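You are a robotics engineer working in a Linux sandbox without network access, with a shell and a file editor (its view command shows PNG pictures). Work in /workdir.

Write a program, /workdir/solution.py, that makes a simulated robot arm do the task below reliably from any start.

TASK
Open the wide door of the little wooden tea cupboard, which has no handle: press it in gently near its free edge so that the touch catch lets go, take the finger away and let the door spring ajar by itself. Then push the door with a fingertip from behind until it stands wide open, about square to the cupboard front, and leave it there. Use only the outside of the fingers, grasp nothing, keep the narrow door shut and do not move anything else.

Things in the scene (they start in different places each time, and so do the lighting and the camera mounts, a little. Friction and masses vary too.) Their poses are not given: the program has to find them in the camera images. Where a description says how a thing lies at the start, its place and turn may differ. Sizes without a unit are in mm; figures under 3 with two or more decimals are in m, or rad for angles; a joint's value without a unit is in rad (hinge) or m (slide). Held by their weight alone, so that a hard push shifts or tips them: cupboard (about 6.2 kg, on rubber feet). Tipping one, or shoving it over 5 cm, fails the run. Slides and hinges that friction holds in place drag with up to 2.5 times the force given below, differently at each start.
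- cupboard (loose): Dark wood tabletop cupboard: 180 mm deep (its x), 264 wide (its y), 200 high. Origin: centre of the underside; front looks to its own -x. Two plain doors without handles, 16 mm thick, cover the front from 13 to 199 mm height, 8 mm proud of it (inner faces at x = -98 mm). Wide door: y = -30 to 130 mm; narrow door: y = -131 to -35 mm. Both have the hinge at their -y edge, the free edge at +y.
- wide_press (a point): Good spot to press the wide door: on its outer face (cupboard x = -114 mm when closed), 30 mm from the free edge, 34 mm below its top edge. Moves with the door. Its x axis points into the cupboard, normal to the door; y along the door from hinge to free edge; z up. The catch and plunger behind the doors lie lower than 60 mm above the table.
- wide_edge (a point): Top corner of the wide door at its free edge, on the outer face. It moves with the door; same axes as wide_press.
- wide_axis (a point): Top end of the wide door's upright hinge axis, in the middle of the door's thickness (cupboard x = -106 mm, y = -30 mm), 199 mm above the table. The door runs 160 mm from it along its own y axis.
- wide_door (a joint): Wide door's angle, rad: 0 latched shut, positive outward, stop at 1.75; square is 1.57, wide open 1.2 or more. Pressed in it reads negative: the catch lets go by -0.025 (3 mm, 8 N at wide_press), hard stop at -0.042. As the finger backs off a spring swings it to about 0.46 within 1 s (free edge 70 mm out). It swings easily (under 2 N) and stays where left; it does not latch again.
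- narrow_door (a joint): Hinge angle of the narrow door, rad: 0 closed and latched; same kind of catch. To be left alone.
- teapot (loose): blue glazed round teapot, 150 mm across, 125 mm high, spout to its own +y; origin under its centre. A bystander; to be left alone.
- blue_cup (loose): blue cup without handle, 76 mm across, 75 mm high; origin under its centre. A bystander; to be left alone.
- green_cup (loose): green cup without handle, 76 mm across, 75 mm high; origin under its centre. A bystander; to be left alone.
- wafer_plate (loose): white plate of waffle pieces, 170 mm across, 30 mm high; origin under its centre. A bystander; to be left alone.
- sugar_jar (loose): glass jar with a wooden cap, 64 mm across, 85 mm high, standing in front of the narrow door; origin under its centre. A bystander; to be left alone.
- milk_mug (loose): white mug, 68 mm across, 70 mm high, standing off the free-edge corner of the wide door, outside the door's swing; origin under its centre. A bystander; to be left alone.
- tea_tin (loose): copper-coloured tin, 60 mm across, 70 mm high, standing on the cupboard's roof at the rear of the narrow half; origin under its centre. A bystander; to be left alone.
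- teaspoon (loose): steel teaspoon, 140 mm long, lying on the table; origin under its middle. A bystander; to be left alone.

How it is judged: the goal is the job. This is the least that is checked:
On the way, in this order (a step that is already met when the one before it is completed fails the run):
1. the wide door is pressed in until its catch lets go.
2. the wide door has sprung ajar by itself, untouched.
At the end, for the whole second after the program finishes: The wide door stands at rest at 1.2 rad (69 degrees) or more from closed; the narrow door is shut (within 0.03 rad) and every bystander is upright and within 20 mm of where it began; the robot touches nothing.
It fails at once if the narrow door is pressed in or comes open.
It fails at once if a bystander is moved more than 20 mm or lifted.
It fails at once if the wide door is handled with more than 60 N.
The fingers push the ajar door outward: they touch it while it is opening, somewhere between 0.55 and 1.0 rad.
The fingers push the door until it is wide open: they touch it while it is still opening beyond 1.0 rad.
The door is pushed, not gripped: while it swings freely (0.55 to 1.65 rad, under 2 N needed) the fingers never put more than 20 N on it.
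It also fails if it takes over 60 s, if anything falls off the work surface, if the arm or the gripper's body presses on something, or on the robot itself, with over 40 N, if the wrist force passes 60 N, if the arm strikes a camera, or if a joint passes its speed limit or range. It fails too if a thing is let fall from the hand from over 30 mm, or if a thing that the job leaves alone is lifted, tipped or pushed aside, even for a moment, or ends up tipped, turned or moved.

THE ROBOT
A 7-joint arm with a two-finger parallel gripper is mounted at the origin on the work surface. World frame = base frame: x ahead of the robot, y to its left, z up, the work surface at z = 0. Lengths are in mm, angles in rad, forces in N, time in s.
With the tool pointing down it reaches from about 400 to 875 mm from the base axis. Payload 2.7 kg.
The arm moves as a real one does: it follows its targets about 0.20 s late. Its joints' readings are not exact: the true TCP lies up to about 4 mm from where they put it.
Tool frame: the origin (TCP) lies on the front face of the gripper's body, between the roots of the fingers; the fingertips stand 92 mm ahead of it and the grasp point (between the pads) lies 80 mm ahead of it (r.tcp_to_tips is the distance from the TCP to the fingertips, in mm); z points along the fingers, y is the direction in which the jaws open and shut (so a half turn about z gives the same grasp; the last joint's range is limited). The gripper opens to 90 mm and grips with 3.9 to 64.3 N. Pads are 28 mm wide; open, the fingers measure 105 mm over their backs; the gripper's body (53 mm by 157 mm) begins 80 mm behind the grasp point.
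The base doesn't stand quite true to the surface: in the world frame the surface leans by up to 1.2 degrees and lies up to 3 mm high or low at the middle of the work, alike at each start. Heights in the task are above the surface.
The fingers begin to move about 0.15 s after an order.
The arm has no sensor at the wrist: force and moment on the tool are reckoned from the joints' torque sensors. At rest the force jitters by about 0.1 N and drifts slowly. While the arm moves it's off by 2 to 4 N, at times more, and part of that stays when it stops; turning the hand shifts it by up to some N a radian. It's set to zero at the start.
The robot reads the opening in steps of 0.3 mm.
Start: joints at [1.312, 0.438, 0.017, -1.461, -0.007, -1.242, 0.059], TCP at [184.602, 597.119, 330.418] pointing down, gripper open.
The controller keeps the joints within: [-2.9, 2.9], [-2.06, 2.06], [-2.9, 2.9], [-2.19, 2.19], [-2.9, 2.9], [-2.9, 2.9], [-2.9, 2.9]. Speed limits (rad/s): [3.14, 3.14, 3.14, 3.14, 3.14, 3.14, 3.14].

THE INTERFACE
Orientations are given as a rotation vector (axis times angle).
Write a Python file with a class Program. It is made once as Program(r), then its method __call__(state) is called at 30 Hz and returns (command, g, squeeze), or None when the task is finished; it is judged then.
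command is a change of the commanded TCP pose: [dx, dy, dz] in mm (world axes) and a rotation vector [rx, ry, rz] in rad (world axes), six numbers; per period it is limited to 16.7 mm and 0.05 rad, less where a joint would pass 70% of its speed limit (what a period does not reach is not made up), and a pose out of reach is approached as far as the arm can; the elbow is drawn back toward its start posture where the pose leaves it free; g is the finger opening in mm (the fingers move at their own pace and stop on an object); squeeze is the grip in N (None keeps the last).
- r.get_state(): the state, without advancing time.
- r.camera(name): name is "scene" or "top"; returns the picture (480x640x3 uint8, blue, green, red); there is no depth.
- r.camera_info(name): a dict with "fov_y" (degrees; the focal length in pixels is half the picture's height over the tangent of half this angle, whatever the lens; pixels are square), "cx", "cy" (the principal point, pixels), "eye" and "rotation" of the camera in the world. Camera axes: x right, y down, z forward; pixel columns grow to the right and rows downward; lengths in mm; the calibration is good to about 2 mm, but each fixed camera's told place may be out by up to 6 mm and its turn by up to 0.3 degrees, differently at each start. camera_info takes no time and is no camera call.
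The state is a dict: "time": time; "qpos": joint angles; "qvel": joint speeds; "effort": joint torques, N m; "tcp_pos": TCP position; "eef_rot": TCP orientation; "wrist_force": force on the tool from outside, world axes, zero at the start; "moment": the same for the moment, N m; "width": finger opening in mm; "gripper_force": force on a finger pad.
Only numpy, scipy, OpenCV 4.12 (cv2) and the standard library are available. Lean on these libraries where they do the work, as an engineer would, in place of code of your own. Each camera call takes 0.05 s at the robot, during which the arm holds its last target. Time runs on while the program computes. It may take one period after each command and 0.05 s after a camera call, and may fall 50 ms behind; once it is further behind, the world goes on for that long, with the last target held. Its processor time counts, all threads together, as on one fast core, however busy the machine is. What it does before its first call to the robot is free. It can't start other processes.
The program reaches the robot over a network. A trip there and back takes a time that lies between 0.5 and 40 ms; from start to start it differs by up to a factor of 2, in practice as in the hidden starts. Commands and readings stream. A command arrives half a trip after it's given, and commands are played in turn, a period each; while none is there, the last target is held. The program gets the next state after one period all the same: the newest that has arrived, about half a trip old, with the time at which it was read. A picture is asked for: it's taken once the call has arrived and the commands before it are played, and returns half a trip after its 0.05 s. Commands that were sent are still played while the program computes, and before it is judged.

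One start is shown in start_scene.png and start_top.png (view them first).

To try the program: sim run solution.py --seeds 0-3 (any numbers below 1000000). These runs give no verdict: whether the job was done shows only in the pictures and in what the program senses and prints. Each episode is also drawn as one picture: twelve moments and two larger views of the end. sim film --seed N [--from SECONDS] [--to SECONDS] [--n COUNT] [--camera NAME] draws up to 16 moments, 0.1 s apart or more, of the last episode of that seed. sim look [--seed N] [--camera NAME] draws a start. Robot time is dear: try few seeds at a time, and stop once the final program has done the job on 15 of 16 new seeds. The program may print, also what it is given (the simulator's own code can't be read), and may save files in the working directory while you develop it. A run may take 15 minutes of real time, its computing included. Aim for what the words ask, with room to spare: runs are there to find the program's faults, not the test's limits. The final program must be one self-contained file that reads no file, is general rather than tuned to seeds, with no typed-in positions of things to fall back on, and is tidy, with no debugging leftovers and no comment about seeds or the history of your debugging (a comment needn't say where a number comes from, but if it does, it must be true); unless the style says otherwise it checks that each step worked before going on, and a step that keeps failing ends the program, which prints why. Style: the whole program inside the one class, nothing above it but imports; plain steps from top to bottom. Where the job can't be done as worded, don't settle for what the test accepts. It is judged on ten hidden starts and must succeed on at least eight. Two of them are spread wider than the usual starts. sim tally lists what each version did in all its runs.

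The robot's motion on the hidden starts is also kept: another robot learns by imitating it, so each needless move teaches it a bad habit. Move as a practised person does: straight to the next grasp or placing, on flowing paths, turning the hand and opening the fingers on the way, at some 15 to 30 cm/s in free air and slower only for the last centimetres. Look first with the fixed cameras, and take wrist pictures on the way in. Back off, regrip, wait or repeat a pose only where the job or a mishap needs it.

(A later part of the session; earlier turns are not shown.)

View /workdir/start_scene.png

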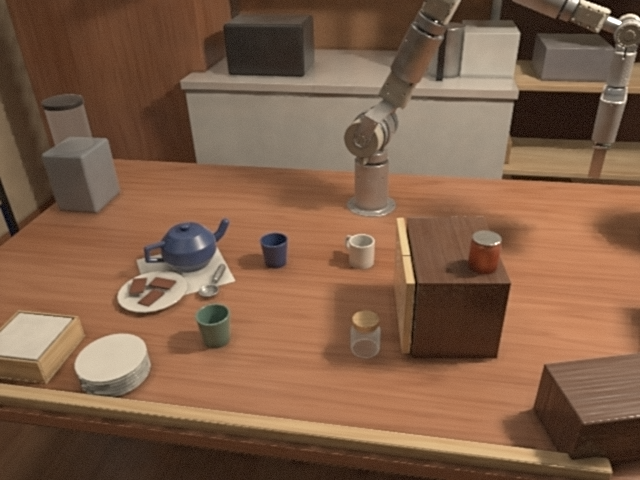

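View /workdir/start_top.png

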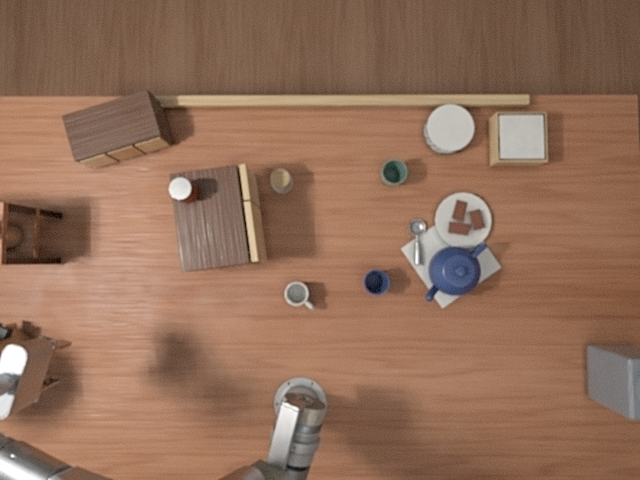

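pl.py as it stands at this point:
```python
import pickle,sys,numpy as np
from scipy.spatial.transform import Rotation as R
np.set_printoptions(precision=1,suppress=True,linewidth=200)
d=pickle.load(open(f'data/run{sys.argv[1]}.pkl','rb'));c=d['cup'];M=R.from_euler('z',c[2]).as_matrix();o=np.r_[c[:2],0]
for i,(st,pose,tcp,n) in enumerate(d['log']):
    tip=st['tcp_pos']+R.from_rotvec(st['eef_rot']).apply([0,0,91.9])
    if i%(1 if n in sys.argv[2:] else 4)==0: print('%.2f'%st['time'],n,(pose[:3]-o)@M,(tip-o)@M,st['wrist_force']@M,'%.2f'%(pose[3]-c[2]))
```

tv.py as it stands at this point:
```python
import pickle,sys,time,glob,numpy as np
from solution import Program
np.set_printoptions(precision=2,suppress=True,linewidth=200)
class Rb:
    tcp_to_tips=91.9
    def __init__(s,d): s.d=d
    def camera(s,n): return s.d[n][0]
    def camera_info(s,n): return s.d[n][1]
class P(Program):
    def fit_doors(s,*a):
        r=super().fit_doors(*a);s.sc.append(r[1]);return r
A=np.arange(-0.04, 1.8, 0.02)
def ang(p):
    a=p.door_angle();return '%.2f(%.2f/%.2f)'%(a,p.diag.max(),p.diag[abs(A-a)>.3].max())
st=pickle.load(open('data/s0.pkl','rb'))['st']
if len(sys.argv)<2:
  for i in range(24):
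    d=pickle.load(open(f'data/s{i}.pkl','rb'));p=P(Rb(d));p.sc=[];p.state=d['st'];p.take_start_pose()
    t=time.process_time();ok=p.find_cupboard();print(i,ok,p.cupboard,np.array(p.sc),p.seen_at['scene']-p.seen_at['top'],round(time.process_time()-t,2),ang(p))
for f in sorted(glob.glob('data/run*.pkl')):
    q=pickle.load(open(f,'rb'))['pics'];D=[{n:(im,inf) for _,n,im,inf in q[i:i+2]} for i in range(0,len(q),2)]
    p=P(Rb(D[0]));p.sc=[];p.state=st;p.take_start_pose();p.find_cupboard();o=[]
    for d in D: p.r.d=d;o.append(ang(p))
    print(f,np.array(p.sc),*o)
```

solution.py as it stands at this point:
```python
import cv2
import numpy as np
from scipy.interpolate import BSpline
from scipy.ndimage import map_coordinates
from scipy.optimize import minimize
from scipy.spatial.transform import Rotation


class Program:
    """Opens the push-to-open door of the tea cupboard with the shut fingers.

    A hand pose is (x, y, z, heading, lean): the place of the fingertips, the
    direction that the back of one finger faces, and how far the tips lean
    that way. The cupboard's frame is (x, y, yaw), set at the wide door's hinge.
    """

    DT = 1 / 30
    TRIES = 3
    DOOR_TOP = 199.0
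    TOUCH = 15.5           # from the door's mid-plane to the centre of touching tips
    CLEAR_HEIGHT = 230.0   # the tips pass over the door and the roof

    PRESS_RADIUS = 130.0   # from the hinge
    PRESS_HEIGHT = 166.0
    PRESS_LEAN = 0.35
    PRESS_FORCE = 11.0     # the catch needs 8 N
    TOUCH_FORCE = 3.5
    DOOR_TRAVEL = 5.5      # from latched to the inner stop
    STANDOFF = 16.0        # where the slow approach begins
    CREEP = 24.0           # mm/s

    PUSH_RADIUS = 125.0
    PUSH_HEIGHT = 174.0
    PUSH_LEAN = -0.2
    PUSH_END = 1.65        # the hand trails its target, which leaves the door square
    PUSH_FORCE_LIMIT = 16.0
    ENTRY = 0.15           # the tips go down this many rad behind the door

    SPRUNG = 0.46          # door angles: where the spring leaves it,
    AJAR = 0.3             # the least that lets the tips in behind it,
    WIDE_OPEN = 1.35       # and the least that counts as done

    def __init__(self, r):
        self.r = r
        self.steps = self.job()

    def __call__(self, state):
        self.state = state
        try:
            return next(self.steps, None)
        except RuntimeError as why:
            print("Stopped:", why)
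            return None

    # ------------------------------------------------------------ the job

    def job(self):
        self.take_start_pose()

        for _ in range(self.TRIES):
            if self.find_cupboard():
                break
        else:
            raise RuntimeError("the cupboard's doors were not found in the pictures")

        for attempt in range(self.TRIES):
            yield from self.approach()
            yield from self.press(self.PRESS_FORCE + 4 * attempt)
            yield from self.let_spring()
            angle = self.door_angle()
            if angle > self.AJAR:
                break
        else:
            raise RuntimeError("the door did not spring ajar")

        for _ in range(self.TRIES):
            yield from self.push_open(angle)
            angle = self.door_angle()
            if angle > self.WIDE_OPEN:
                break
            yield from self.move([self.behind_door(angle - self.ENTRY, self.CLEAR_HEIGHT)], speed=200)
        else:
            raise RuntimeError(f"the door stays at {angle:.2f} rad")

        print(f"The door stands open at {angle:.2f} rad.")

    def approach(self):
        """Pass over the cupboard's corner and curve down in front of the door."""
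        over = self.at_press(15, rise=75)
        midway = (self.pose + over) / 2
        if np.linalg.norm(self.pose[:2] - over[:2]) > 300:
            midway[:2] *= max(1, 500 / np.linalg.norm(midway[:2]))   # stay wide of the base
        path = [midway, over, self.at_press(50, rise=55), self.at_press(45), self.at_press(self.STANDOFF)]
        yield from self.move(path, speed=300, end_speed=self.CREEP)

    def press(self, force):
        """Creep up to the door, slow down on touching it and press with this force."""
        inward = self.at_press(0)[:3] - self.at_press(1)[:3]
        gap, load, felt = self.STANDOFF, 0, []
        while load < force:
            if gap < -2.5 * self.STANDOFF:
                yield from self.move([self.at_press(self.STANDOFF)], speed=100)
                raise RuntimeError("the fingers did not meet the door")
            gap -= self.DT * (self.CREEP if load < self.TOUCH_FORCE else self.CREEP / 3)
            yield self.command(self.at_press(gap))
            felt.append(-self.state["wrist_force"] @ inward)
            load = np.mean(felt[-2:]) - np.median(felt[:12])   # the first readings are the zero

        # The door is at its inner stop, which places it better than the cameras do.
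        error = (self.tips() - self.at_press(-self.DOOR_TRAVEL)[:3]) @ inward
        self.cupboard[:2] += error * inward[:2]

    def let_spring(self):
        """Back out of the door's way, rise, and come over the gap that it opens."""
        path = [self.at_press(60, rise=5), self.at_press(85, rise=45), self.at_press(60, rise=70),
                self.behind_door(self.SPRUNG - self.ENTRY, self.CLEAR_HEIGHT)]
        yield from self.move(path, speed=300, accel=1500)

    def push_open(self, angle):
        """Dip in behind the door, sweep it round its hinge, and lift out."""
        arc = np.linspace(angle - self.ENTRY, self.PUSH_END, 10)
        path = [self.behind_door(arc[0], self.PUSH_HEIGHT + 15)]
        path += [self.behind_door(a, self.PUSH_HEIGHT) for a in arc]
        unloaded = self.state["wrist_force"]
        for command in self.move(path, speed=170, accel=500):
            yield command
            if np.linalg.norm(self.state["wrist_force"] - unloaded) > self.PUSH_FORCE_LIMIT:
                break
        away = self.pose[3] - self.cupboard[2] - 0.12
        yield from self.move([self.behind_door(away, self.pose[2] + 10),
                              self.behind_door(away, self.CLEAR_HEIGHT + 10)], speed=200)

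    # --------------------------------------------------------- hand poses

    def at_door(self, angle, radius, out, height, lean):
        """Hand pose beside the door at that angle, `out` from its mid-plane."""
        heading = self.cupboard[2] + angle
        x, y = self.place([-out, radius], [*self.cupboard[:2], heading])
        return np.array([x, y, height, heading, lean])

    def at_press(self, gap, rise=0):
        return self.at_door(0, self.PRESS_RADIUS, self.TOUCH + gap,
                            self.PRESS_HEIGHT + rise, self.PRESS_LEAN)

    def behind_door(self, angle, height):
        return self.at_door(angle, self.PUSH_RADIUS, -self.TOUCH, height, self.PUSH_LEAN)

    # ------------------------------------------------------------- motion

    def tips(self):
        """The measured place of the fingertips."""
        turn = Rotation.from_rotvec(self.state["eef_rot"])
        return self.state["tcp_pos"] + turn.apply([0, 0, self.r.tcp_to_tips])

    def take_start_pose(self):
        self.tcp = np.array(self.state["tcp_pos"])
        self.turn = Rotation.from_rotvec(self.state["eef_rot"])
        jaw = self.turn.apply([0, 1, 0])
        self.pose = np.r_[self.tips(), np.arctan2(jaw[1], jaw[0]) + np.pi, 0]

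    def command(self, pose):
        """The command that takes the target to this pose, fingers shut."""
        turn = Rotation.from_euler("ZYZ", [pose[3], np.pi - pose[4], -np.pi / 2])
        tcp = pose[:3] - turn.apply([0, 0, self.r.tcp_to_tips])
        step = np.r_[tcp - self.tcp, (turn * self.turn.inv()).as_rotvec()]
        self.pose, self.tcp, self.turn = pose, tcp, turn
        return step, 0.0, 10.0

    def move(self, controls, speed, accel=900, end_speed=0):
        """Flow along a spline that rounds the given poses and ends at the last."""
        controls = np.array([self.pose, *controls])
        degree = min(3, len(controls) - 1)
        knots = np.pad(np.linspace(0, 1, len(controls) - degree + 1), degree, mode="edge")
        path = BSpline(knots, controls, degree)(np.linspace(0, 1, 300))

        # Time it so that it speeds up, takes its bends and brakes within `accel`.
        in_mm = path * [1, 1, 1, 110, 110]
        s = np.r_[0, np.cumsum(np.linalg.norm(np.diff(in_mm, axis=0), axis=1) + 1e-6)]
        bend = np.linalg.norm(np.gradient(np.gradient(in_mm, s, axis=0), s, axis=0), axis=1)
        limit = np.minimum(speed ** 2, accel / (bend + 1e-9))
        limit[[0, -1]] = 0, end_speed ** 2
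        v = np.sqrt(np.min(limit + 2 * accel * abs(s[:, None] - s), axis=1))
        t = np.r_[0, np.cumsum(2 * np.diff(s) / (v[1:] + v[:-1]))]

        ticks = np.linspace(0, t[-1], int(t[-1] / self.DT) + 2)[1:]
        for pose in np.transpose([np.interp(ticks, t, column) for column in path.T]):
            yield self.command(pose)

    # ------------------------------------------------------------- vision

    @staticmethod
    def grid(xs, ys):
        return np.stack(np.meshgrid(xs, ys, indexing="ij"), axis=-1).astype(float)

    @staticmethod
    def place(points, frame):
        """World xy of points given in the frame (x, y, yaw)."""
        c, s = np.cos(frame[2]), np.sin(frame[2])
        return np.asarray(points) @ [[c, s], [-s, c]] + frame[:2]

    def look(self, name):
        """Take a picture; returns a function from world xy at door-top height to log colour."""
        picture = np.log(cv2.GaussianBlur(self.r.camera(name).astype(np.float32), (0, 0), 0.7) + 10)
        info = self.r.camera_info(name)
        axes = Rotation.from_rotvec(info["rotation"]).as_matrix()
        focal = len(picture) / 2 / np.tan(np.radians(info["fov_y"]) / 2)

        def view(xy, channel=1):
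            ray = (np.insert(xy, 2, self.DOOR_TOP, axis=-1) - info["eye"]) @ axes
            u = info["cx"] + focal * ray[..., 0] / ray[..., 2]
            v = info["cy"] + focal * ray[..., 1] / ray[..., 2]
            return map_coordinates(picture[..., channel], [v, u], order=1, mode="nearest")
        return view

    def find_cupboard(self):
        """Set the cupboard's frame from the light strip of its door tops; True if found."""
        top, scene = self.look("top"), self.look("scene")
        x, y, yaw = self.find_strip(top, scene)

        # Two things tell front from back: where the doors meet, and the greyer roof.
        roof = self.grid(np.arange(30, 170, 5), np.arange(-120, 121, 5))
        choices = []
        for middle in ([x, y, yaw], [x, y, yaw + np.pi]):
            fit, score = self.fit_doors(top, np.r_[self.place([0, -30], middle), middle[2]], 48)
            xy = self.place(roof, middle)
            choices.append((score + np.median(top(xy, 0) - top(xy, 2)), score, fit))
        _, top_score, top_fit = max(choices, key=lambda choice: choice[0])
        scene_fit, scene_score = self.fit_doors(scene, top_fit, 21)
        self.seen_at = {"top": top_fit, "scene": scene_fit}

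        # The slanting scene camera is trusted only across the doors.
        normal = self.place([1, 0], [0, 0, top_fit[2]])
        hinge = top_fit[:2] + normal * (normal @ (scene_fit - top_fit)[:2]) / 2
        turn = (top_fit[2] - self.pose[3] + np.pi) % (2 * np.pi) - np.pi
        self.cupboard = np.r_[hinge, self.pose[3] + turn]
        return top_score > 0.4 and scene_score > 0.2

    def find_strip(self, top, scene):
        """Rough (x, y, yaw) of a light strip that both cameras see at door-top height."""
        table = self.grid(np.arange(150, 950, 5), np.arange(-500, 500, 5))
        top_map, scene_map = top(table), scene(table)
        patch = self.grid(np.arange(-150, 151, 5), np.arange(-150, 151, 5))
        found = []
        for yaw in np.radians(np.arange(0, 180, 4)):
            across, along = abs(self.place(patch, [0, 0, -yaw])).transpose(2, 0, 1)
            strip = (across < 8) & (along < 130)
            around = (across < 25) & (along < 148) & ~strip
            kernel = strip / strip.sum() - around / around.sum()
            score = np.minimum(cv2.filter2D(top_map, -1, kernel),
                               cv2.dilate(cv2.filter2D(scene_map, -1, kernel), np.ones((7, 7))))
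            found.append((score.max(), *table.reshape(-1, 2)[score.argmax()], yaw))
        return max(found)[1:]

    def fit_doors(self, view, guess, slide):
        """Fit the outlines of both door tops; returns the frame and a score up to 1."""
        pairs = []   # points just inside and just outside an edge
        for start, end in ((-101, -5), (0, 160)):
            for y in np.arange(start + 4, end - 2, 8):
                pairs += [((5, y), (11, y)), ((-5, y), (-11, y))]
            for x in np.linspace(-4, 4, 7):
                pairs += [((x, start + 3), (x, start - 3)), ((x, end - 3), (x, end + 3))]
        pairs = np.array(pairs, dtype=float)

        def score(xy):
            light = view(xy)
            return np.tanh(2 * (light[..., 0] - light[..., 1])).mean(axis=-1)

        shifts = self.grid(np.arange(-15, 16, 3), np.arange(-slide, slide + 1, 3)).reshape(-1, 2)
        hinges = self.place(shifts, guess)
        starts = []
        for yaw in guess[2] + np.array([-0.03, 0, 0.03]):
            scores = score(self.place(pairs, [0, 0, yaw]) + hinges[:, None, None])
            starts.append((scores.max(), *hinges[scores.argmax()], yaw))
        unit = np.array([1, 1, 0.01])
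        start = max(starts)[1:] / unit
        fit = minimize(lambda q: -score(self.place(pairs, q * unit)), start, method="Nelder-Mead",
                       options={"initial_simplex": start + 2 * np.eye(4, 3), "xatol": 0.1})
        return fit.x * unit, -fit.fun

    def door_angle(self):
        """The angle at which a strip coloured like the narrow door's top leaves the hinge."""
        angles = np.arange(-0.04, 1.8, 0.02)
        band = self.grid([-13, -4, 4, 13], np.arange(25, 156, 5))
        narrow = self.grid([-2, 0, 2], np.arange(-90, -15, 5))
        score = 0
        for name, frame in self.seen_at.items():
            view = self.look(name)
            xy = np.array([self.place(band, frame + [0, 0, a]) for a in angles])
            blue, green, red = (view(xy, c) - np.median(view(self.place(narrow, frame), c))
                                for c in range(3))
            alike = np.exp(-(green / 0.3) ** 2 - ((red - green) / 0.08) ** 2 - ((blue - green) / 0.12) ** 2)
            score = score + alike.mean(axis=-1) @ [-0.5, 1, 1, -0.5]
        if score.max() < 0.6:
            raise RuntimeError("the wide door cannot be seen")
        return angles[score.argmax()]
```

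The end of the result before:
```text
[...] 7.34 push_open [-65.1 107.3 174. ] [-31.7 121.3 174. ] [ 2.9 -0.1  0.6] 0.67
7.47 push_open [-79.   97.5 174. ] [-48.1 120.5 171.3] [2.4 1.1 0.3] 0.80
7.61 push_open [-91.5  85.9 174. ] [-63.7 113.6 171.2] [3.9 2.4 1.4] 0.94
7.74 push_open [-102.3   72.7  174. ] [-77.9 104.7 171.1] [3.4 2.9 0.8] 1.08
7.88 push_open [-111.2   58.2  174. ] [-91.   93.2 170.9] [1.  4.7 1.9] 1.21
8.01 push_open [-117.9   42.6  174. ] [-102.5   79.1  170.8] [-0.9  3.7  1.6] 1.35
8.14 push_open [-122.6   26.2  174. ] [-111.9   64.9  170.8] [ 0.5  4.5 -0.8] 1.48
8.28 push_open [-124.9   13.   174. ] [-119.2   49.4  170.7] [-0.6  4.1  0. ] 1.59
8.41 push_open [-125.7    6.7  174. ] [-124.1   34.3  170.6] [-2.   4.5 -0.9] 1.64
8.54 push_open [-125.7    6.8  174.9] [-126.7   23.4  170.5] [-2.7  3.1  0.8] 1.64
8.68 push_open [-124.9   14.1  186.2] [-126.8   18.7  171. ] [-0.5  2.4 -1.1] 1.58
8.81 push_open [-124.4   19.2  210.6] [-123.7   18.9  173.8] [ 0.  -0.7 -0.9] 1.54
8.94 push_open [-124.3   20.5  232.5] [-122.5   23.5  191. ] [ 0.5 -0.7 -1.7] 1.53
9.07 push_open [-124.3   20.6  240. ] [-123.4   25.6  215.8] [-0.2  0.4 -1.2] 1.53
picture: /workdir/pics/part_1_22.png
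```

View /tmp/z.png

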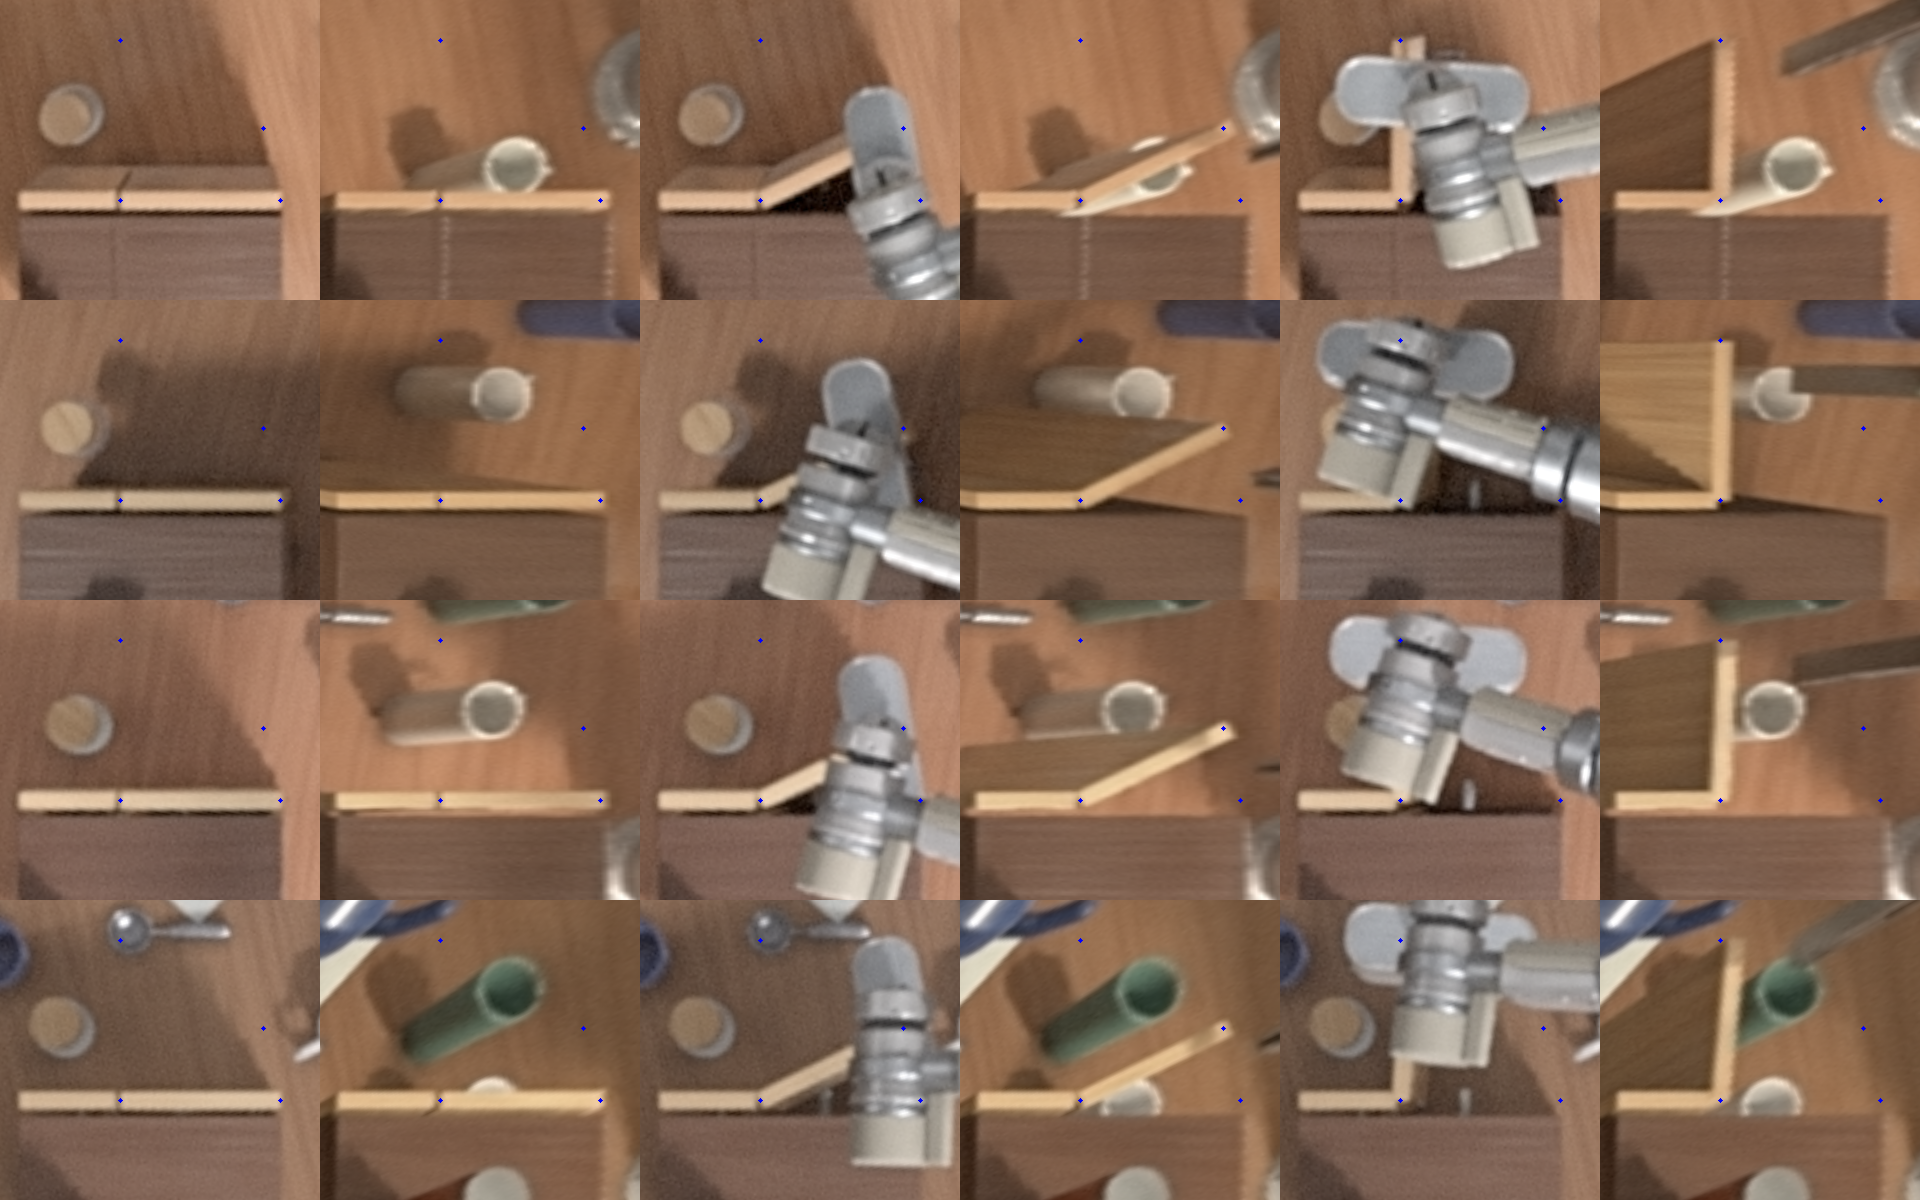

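```bash
cd /workdir; python3 pl.py 0 press let_spring | awk '$1>2.7 && $1<4.6'; sim film --seed 22 --from 5.5 --to 6.0 --n 6 --camera scene; python3 -c "
import cv2,glob,os
f=max(glob.glob('pics/part*22.png'),key=os.path.getmtime);i=cv2.imread(f);print(f,i.shape)"
```

```text
2.83 approach [-52.1 130.  175.9] [-54.1 130.  219.2] [-4.4 -5.4  0.9] -0.00
2.97 approach [-36.2 130.  166.6] [-59.5 128.3 197.9] [-4.7 -5.2  0.4] 0.00
3.10 press [-28.6 130.  166. ] [-51.1 128.4 180.6] [-5.7 -5.3  0.4] 0.00
3.13 press [-27.8 130.  166. ] [-47.9 128.3 177.6] [-7.2 -5.5 -0.2] 0.00
3.17 press [-27. 130. 166.] [-44.8 128.1 175.2] [-5.1 -6.1 -0.5] 0.00
3.20 press [-26.2 130.  166. ] [-41.7 128.1 173.3] [-5.9 -4.6 -0. ] 0.00
3.23 press [-25.4 130.  166. ] [-38.9 128.1 171.9] [-5.9 -5.8  0.3] 0.00
3.27 press [-24.6 130.  166. ] [-36.4 128.2 170.8] [-5.6 -5.   1.1] 0.00
3.30 press [-23.8 130.  166. ] [-34.3 128.3 170. ] [-5.6 -4.4 -1.1] 0.00
3.33 press [-23. 130. 166.] [-32.4 128.4 169.4] [-5.4 -5.  -0. ] 0.00
3.37 press [-22.2 130.  166. ] [-30.7 128.5 168.9] [-7.8 -4.8 -0.1] 0.00
3.40 press [-21.4 130.  166. ] [-29.1 128.7 168.6] [-6.  -4.1  0.3] 0.00
3.43 press [-20.6 130.  166. ] [-27.7 128.8 168.3] [-6.4 -4.3 -1.1] 0.00
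3.47 press [-19.8 130.  166. ] [-26.3 128.9 168.1] [-4.9 -3.2  1. ] 0.00
3.50 press [-19. 130. 166.] [-25. 129. 168.] [-5.  -4.   0.4] 0.00
3.53 press [-18.2 130.  166. ] [-23.7 129.1 167.8] [-4.7 -4.3 -0.5] 0.00
3.57 press [-17.4 130.  166. ] [-22.5 129.3 167.7] [-6.2 -4.5 -0.2] 0.00
3.60 press [-16.6 130.  166. ] [-21.3 129.4 167.6] [-6.5 -4.9 -1.3] 0.00
3.63 press [-15.8 130.  166. ] [-20.4 129.5 167.5] [-7.4 -5.8 -1.6] 0.00
3.67 press [-15. 130. 166.] [-19.6 129.6 167.3] [-6.3 -5.1 -0.6] 0.00
3.70 press [-14.2 130.  166. ] [-18.8 129.7 167.1] [-5.9 -5.1 -0.9] 0.00
3.73 press [-13.4 130.  166. ] [-17.9 129.8 167. ] [-5.6 -5.5 -1.7] 0.00
3.77 press [-12.6 130.  166. ] [-17.1 129.9 166.8] [-6.5 -5.4 -0.6] 0.00
3.80 press [-11.8 130.  166. ] [-16.2 130.  166.7] [-6.8 -5.3 -0.2] 0.00
3.83 press [-11. 130. 166.] [-15.5 130.1 166.5] [-9.5 -5.4  2.3] 0.00
3.87 press [-10.7 130.  166. ] [-15.2 130.1 166.4] [-10.8  -4.7   4. ] 0.00
3.90 press [-10.5 130.  166. ] [-14.7 130.1 166.2] [-11.2  -5.    4.1] 0.00
3.93 press [-10.2 130.  166. ] [-14.2 130.2 166.1] [-13.   -3.5   6.7] 0.00
3.97 press [ -9.9 130.  166. ] [-13.7 130.2 166. ] [-13.4  -3.9   6.8] 0.00
4.00 press [ -9.7 130.  166. ] [-13.1 130.2 165.9] [-13.2  -3.4   8.3] 0.00
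4.03 press [ -9.4 130.  166. ] [-12.5 130.2 165.8] [-12.9  -3.7   8.4] 0.00
4.07 press [ -9.1 130.  166. ] [-12.  130.3 165.7] [-13.   -3.5   8.6] 0.00
4.10 press [ -8.9 130.  166. ] [-11.6 130.3 165.6] [-13.9  -3.8   8.6] 0.00
4.13 press [ -8.6 130.  166. ] [-11.2 130.3 165.5] [-14.7  -4.9   8.9] 0.00
4.17 press [ -8.3 130.  166. ] [-10.9 130.3 165.4] [-13.9  -3.7   8.9] 0.00
4.20 press [ -8.1 130.  166. ] [-10.6 130.3 165.3] [-13.9  -3.6   9.3] 0.00
4.23 press [ -7.8 130.  166. ] [-10.3 130.3 165.2] [-14.6  -4.7   9. ] 0.00
4.27 press [ -7.5 130.  166. ] [-10.1 130.2 165.1] [-16.1  -4.5  10.1] 0.00
4.30 press [ -7.3 130.  166. ] [-10.  130.2 165. ] [-16.4  -4.4  10.3] 0.00
4.33 let_spring [ -8.3 130.  166.1] [-10.  130.2 164.9] [-17.3  -3.   11. ] -0.00
4.37 let_spring [-10.6 130.  166.3] [-10.  130.2 164.8] [-18.2  -3.   10.9] 0.00
4.40 let_spring [-14.7 130.  166.6] [-10.  130.2 164.8] [-18.9  -2.6  11.8] 0.00
4.43 let_spring [-20.4 130.  167.2] [ -9.9 130.1 164.6] [-18.2  -2.1  12.2] 0.00
4.47 let_spring [-27.8 130.  168.2] [-10.  130.1 164.5] [-17.3  -3.2  10.8] 0.00
4.50 let_spring [-36.7 130.  169.6] [-10.1 130.1 164.5] [-13.4  -4.7   7.6] 0.00
4.53 let_spring [-46.4 130.  171.7] [-10.5 130.1 164.4] [-7.4 -5.7  2.4] 0.00
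4.57 let_spring [-56.  130.  174.4] [-11.7 130.1 164.4] [-5.1 -5.3  1. ] 0.00
picture: /workdir/pics/part_2_22.png
pics/part_2_22.png (600, 1200, 3)
```

```bash
cd /workdir; python3 -c "
import cv2,numpy as np
i=cv2.imread('pics/part_2_22.png')
T=[i[r*300+60:r*300+200,c*400+170:c*400+310] for r in range(2) for c in range(3)]
T=[cv2.resize(t,None,fx=4,fy=4,interpolation=cv2.INTER_CUBIC) for t in T]
cv2.imwrite('/tmp/z.png',np.vstack([np.hstack(T[:3]),np.hstack(T[3:])]))"
```

View /tmp/z.png

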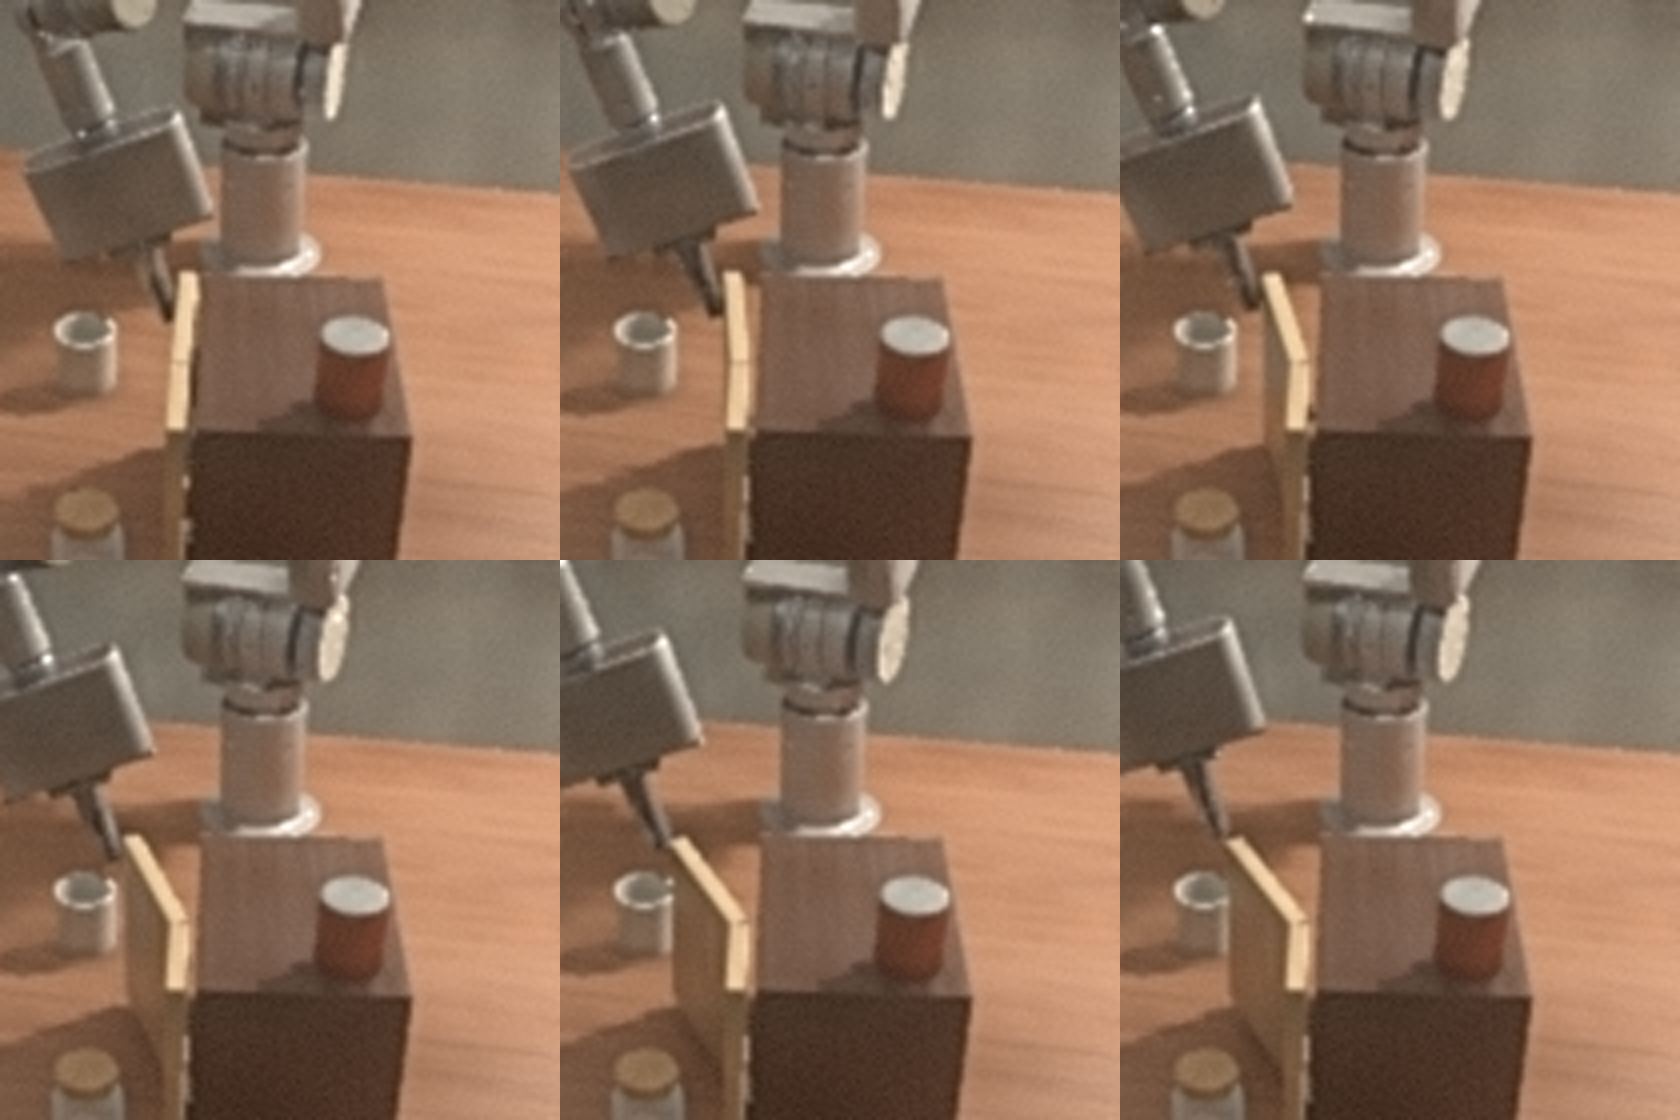

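```bash
cd /workdir; sed -i 's/PUSH_FORCE_LIMIT = 16.0/PUSH_FORCE_LIMIT = 18.0/' solution.py
cat solution.py - > retry.py <<'E'

_P=Program
class Program(_P):
    n=0;m=0
    def press(s,f):
        s.n+=1
        if s.n>1: yield from super().press(f)
    def push_open(s,a):
        s.m+=1; s.PUSH_END=1.1 if s.m==1 else _P.PUSH_END
        yield from super().push_open(a)
    def door_angle(s):
        a=super().door_angle();print(round(s.state['time'],1),a);return a
E
sim run retry.py --seeds 5
python3 - <<'E'
import pickle,glob,numpy as np
for f in glob.glob('data/run*.pkl'):
    L=pickle.load(open(f,'rb'))['log'];F=np.array([l[0]['wrist_force'] for l in L if l[3]=='push_open']);Q=np.array([l[0]['qpos'] for l in L])
    T=np.array([l[2] for l in L])
    print(f,np.linalg.norm(F-F[0],axis=1).max().round(1),abs(Q).max(0).round(2),np.linalg.norm(np.diff(T,axis=0),axis=1).max())
E
```

```text
seed 5: ran (14.57 s, 0.17 s of it while the program computed)
  peaks (forces smoothed over 0.04 s; joint_speed as a share of its limit): {'wrist_N': 15.7, 'joint_speed': 0.43}
  printed:
    4.5 0.0
    8.1 0.46
    10.4 0.96
    13.2 1.5
    The door stands open at 1.50 rad.
seed 5 drawn, picture: /workdir/pics/film_37_5.png
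1 run
data/run17.pkl 6.3 [1.31 0.44 0.48 1.99 0.51 1.24 1.73] 11.845431961399672
data/run0.pkl 9.4 [1.31 0.44 0.43 1.97 0.54 1.24 1.32] 12.124879550759044
data/run14.pkl 5.0 [1.31 0.5  0.31 1.84 0.43 1.37 1.91] 11.843607337922057
data/run22.pkl 5.8 [1.31 0.44 0.4  2.01 0.46 1.31 1.92] 11.875230088173474
```

```bash
cd /workdir; sim run solution.py --seeds 1000-1007; sim run solution.py --seeds 1008-1015; sim tally
```

```text
seed 1000: ran (9.47 s, 0.18 s of it while the program computed)
  peaks (forces smoothed over 0.04 s; joint_speed as a share of its limit): {'wrist_N': 14.98, 'joint_speed': 0.44}
  printed:
    The door stands open at 1.54 rad.
seed 1001: ran (10.73 s, 0.18 s of it while the program computed)
  peaks (forces smoothed over 0.04 s; joint_speed as a share of its limit): {'wrist_N': 12.16, 'joint_speed': 0.42}
  printed:
    The door stands open at 1.56 rad.
seed 1002: ran (10.5 s, 0.19 s of it while the program computed)
  peaks (forces smoothed over 0.04 s; joint_speed as a share of its limit): {'wrist_N': 13.47, 'joint_speed': 0.44}
  printed:
    The door stands open at 1.58 rad.
seed 1003: ran (10.13 s, 0.18 s of it while the program computed)
  peaks (forces smoothed over 0.04 s; joint_speed as a share of its limit): {'wrist_N': 12.43, 'joint_speed': 0.44}
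  printed:
    The door stands open at 1.54 rad.
seed 1004: ran (10.31 s, 0.19 s of it while the program computed)
  peaks (forces smoothed over 0.04 s; joint_speed as a share of its limit): {'wrist_N': 10.54, 'joint_speed': 0.42}
  printed:
    The door stands open at 1.52 rad.
seed 1005: ran (10.47 s, 0.18 s of it while the program computed)
  peaks (forces smoothed over 0.04 s; joint_speed as a share of its limit): {'wrist_N': 10.74, 'joint_speed': 0.42}
  printed:
    The door stands open at 1.50 rad.
seed 1006: ran (10.12 s, 0.19 s of it while the program computed)
  peaks (forces smoothed over 0.04 s; joint_speed as a share of its limit): {'wrist_N': 12.15, 'joint_speed': 0.42}
  printed:
    The door stands open at 1.56 rad.
seed 1007: ran (10.13 s, 0.18 s of it while the program computed)
  peaks (forces smoothed over 0.04 s; joint_speed as a share of its limit): {'wrist_N': 11.36, 'joint_speed': 0.44}
  printed:
    The door stands open at 1.48 rad.
seed 1000 drawn, picture: /workdir/pics/film_45_1000.png
seed 1001 drawn, picture: /workdir/pics/film_45_1001.png
seed 1002 drawn, picture: /workdir/pics/film_45_1002.png
seed 1003 drawn, picture: /workdir/pics/film_45_1003.png
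seed 1004 drawn, picture: /workdir/pics/film_45_1004.png
seed 1005 drawn, picture: /workdir/pics/film_45_1005.png
seed 1006 drawn, picture: /workdir/pics/film_45_1006.png
seed 1007 drawn, picture: /workdir/pics/film_45_1007.png
8 run
seed 1008: ran (10.33 s, 0.2 s of it while the program computed)
  peaks (forces smoothed over 0.04 s; joint_speed as a share of its limit): {'wrist_N': 12.91, 'joint_speed': 0.4}
  printed:
    The door stands open at 1.60 rad.
seed 1009: ran (9.91 s, 0.2 s of it while the program computed)
  peaks (forces smoothed over 0.04 s; joint_speed as a share of its limit): {'wrist_N': 12.9, 'joint_speed': 0.44}
  printed:
    The door stands open at 1.52 rad.
seed 1010: ran (10.42 s, 0.2 s of it while the program computed)
  peaks (forces smoothed over 0.04 s; joint_speed as a share of its limit): {'wrist_N': 12.46, 'joint_speed': 0.38}
  printed:
    The door stands open at 1.54 rad.
seed 1011: ran (9.93 s, 0.2 s of it while the program computed)
  peaks (forces smoothed over 0.04 s; joint_speed as a share of its limit): {'wrist_N': 16.33, 'joint_speed': 0.43}
  printed:
    The door stands open at 1.56 rad.
seed 1012: ran (10.05 s, 0.18 s of it while the program computed)
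  peaks (forces smoothed over 0.04 s; joint_speed as a share of its limit): {'wrist_N': 11.3, 'joint_speed': 0.42}
  printed:
    The door stands open at 1.58 rad.
seed 1013: ran (10.57 s, 0.18 s of it while the program computed)
  peaks (forces smoothed over 0.04 s; joint_speed as a share of its limit): {'wrist_N': 10.33, 'joint_speed': 0.41}
  printed:
    The door stands open at 1.54 rad.
seed 1014: ran (10.39 s, 0.18 s of it while the program computed)
  peaks (forces smoothed over 0.04 s; joint_speed as a share of its limit): {'wrist_N': 12.22, 'joint_speed': 0.44}
  printed:
    The door stands open at 1.52 rad.
seed 1015: ran (10.24 s, 0.19 s of it while the program computed)
  peaks (forces smoothed over 0.04 s; joint_speed as a share of its limit): {'wrist_N': 11.67, 'joint_speed': 0.42}
  printed:
    The door stands open at 1.52 rad.
seed 1008 drawn, picture: /workdir/pics/film_53_1008.png
seed 1009 drawn, picture: /workdir/pics/film_53_1009.png
seed 1010 drawn, picture: /workdir/pics/film_53_1010.png
seed 1011 drawn, picture: /workdir/pics/film_53_1011.png
seed 1012 drawn, picture: /workdir/pics/film_53_1012.png
seed 1013 drawn, picture: /workdir/pics/film_53_1013.png
seed 1014 drawn, picture: /workdir/pics/film_53_1014.png
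seed 1015 drawn, picture: /workdir/pics/film_53_1015.png
8 run
version 1, grab.py: 2 runs, on seeds 0-1; peak wrist force 0 N, highest fall 0 mm, largest shift of a thing to be left alone 0 mm
version 2, grab.py: 24 runs, on seeds 0-23; peak wrist force 0 N, highest fall 0 mm, largest shift of a thing to be left alone 0 mm
version 3, probe.py: 1 runs, on seeds 3; peak wrist force 1 N, highest fall 0 mm, largest shift of a thing to be left alone 0 mm
version 4, dev.py: 1 runs, on seeds 0; peak wrist force 12 N, highest fall 0 mm, largest shift of a thing to be left alone 0 mm
version 5, dev.py: 4 runs, on seeds 6,12,17-18; peak wrist force 17 N, highest fall 0 mm, largest shift of a thing to be left alone 0 mm
version 6, dev.py: 4 runs, on seeds 0,14,17,22; peak wrist force 18 N, highest fall 0 mm, largest shift of a thing to be left alone 0 mm
version 7, retry.py: 1 runs, on seeds 5; peak wrist force 16 N, highest fall 0 mm, largest shift of a thing to be left alone 0 mm
version 8, solution.py as it stands: 16 runs, on seeds 1000-1015; peak wrist force 16 N, highest fall 0 mm, largest shift of a thing to be left alone 0 mm
```

```bash
cd /workdir; python3 -c "
import cv2,glob,numpy as np
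T=[]
for s in range(1000,1016):
    i=cv2.imread(glob.glob(f'pics/film_*_{s}.png')[0]);T.append(cv2.resize(i[675+130:675+370,600+200:600+520],None,fx=1.45,fy=1.45,interpolation=cv2.INTER_CUBIC))
cv2.imwrite('/tmp/z.png',np.vstack([np.hstack(T[k*4:k*4+4]) for k in range(4)]))"; grep -n "diag\|seed" solution.py; rm -f dev.py retry.py
```

View /tmp/z.png

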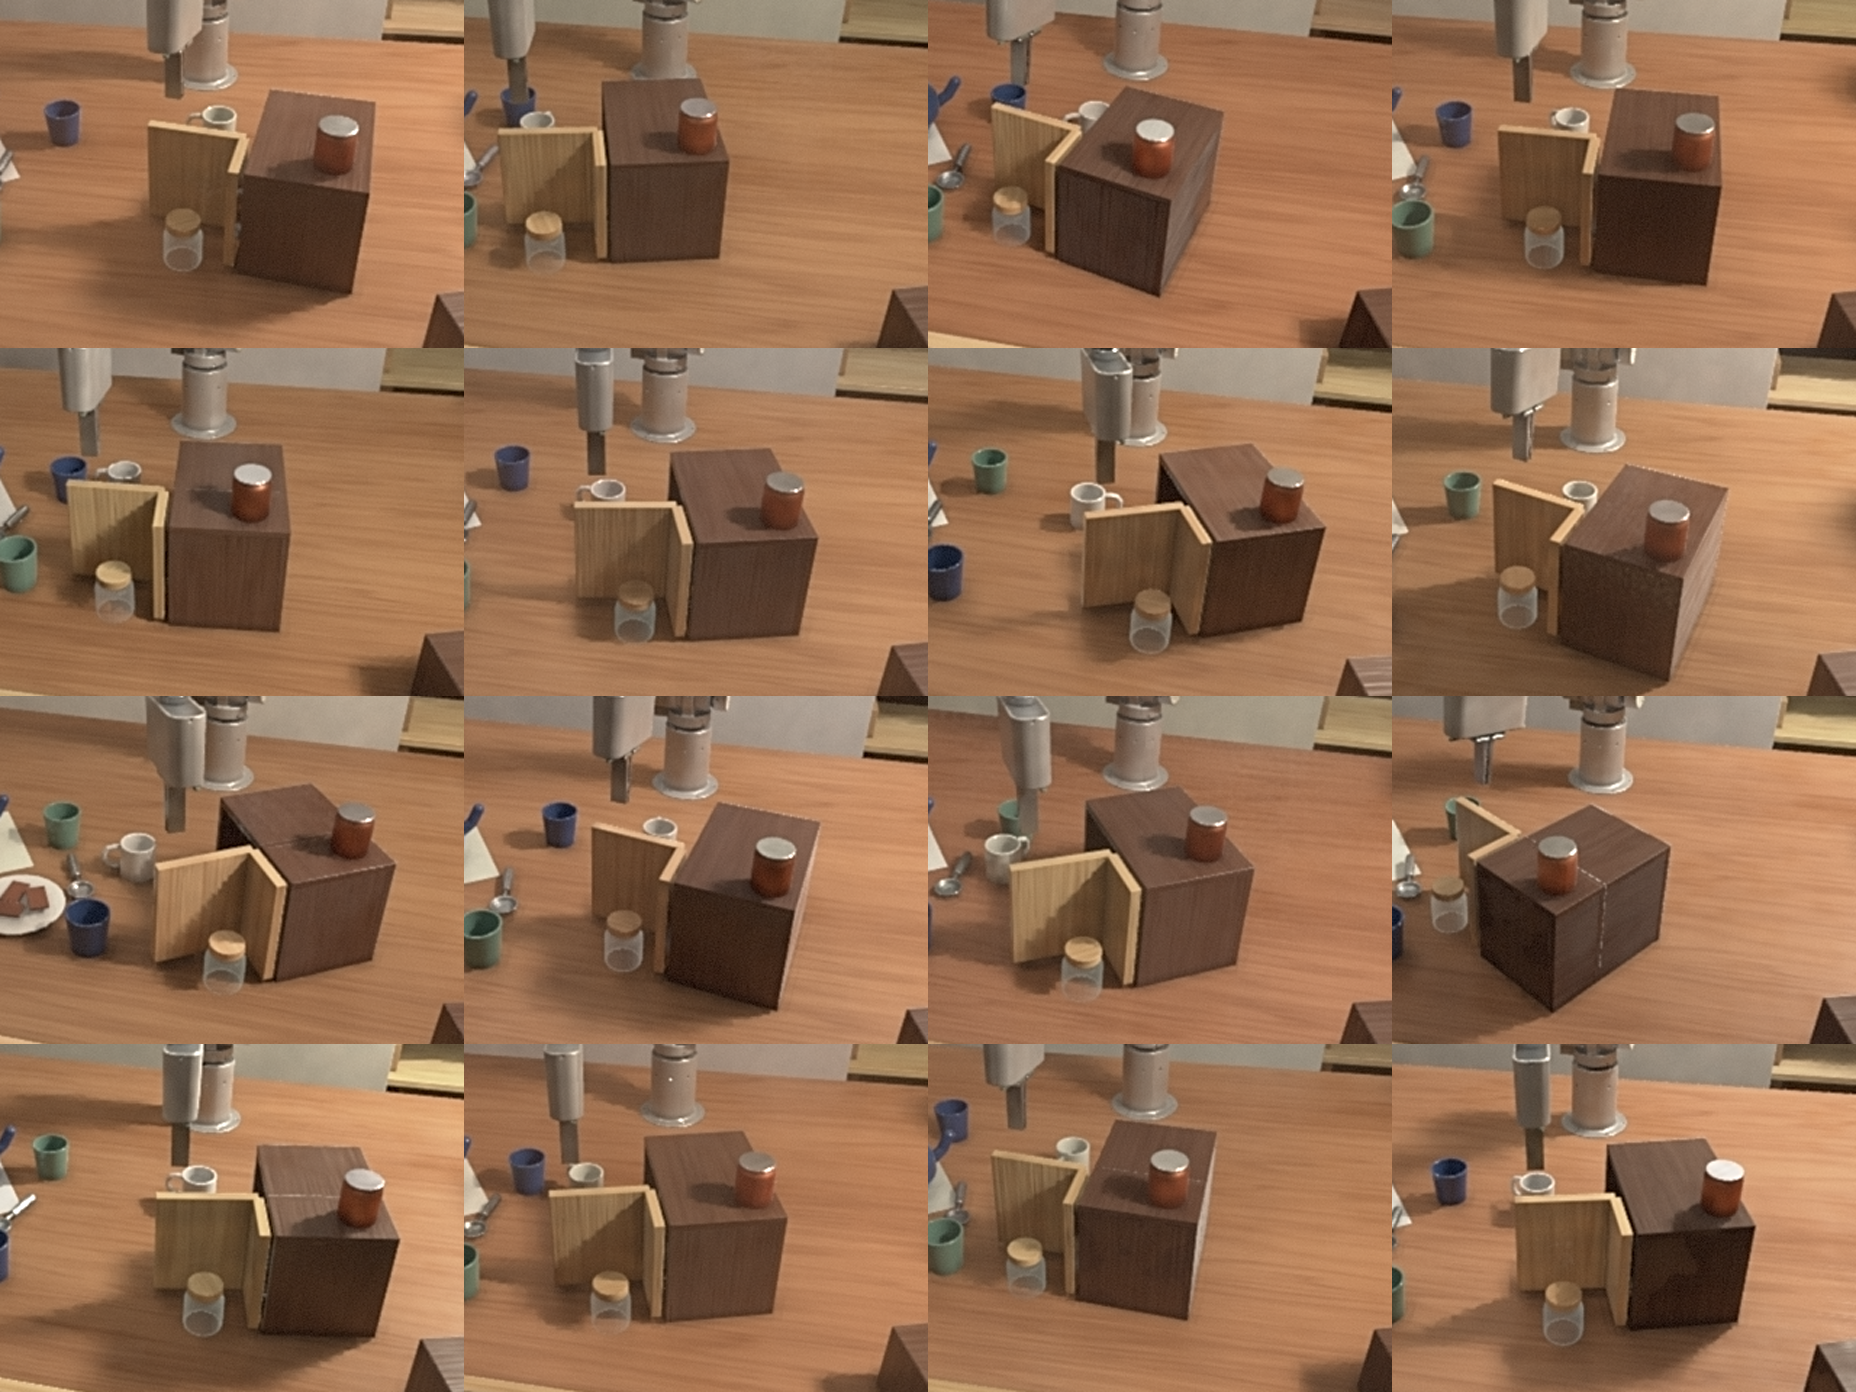

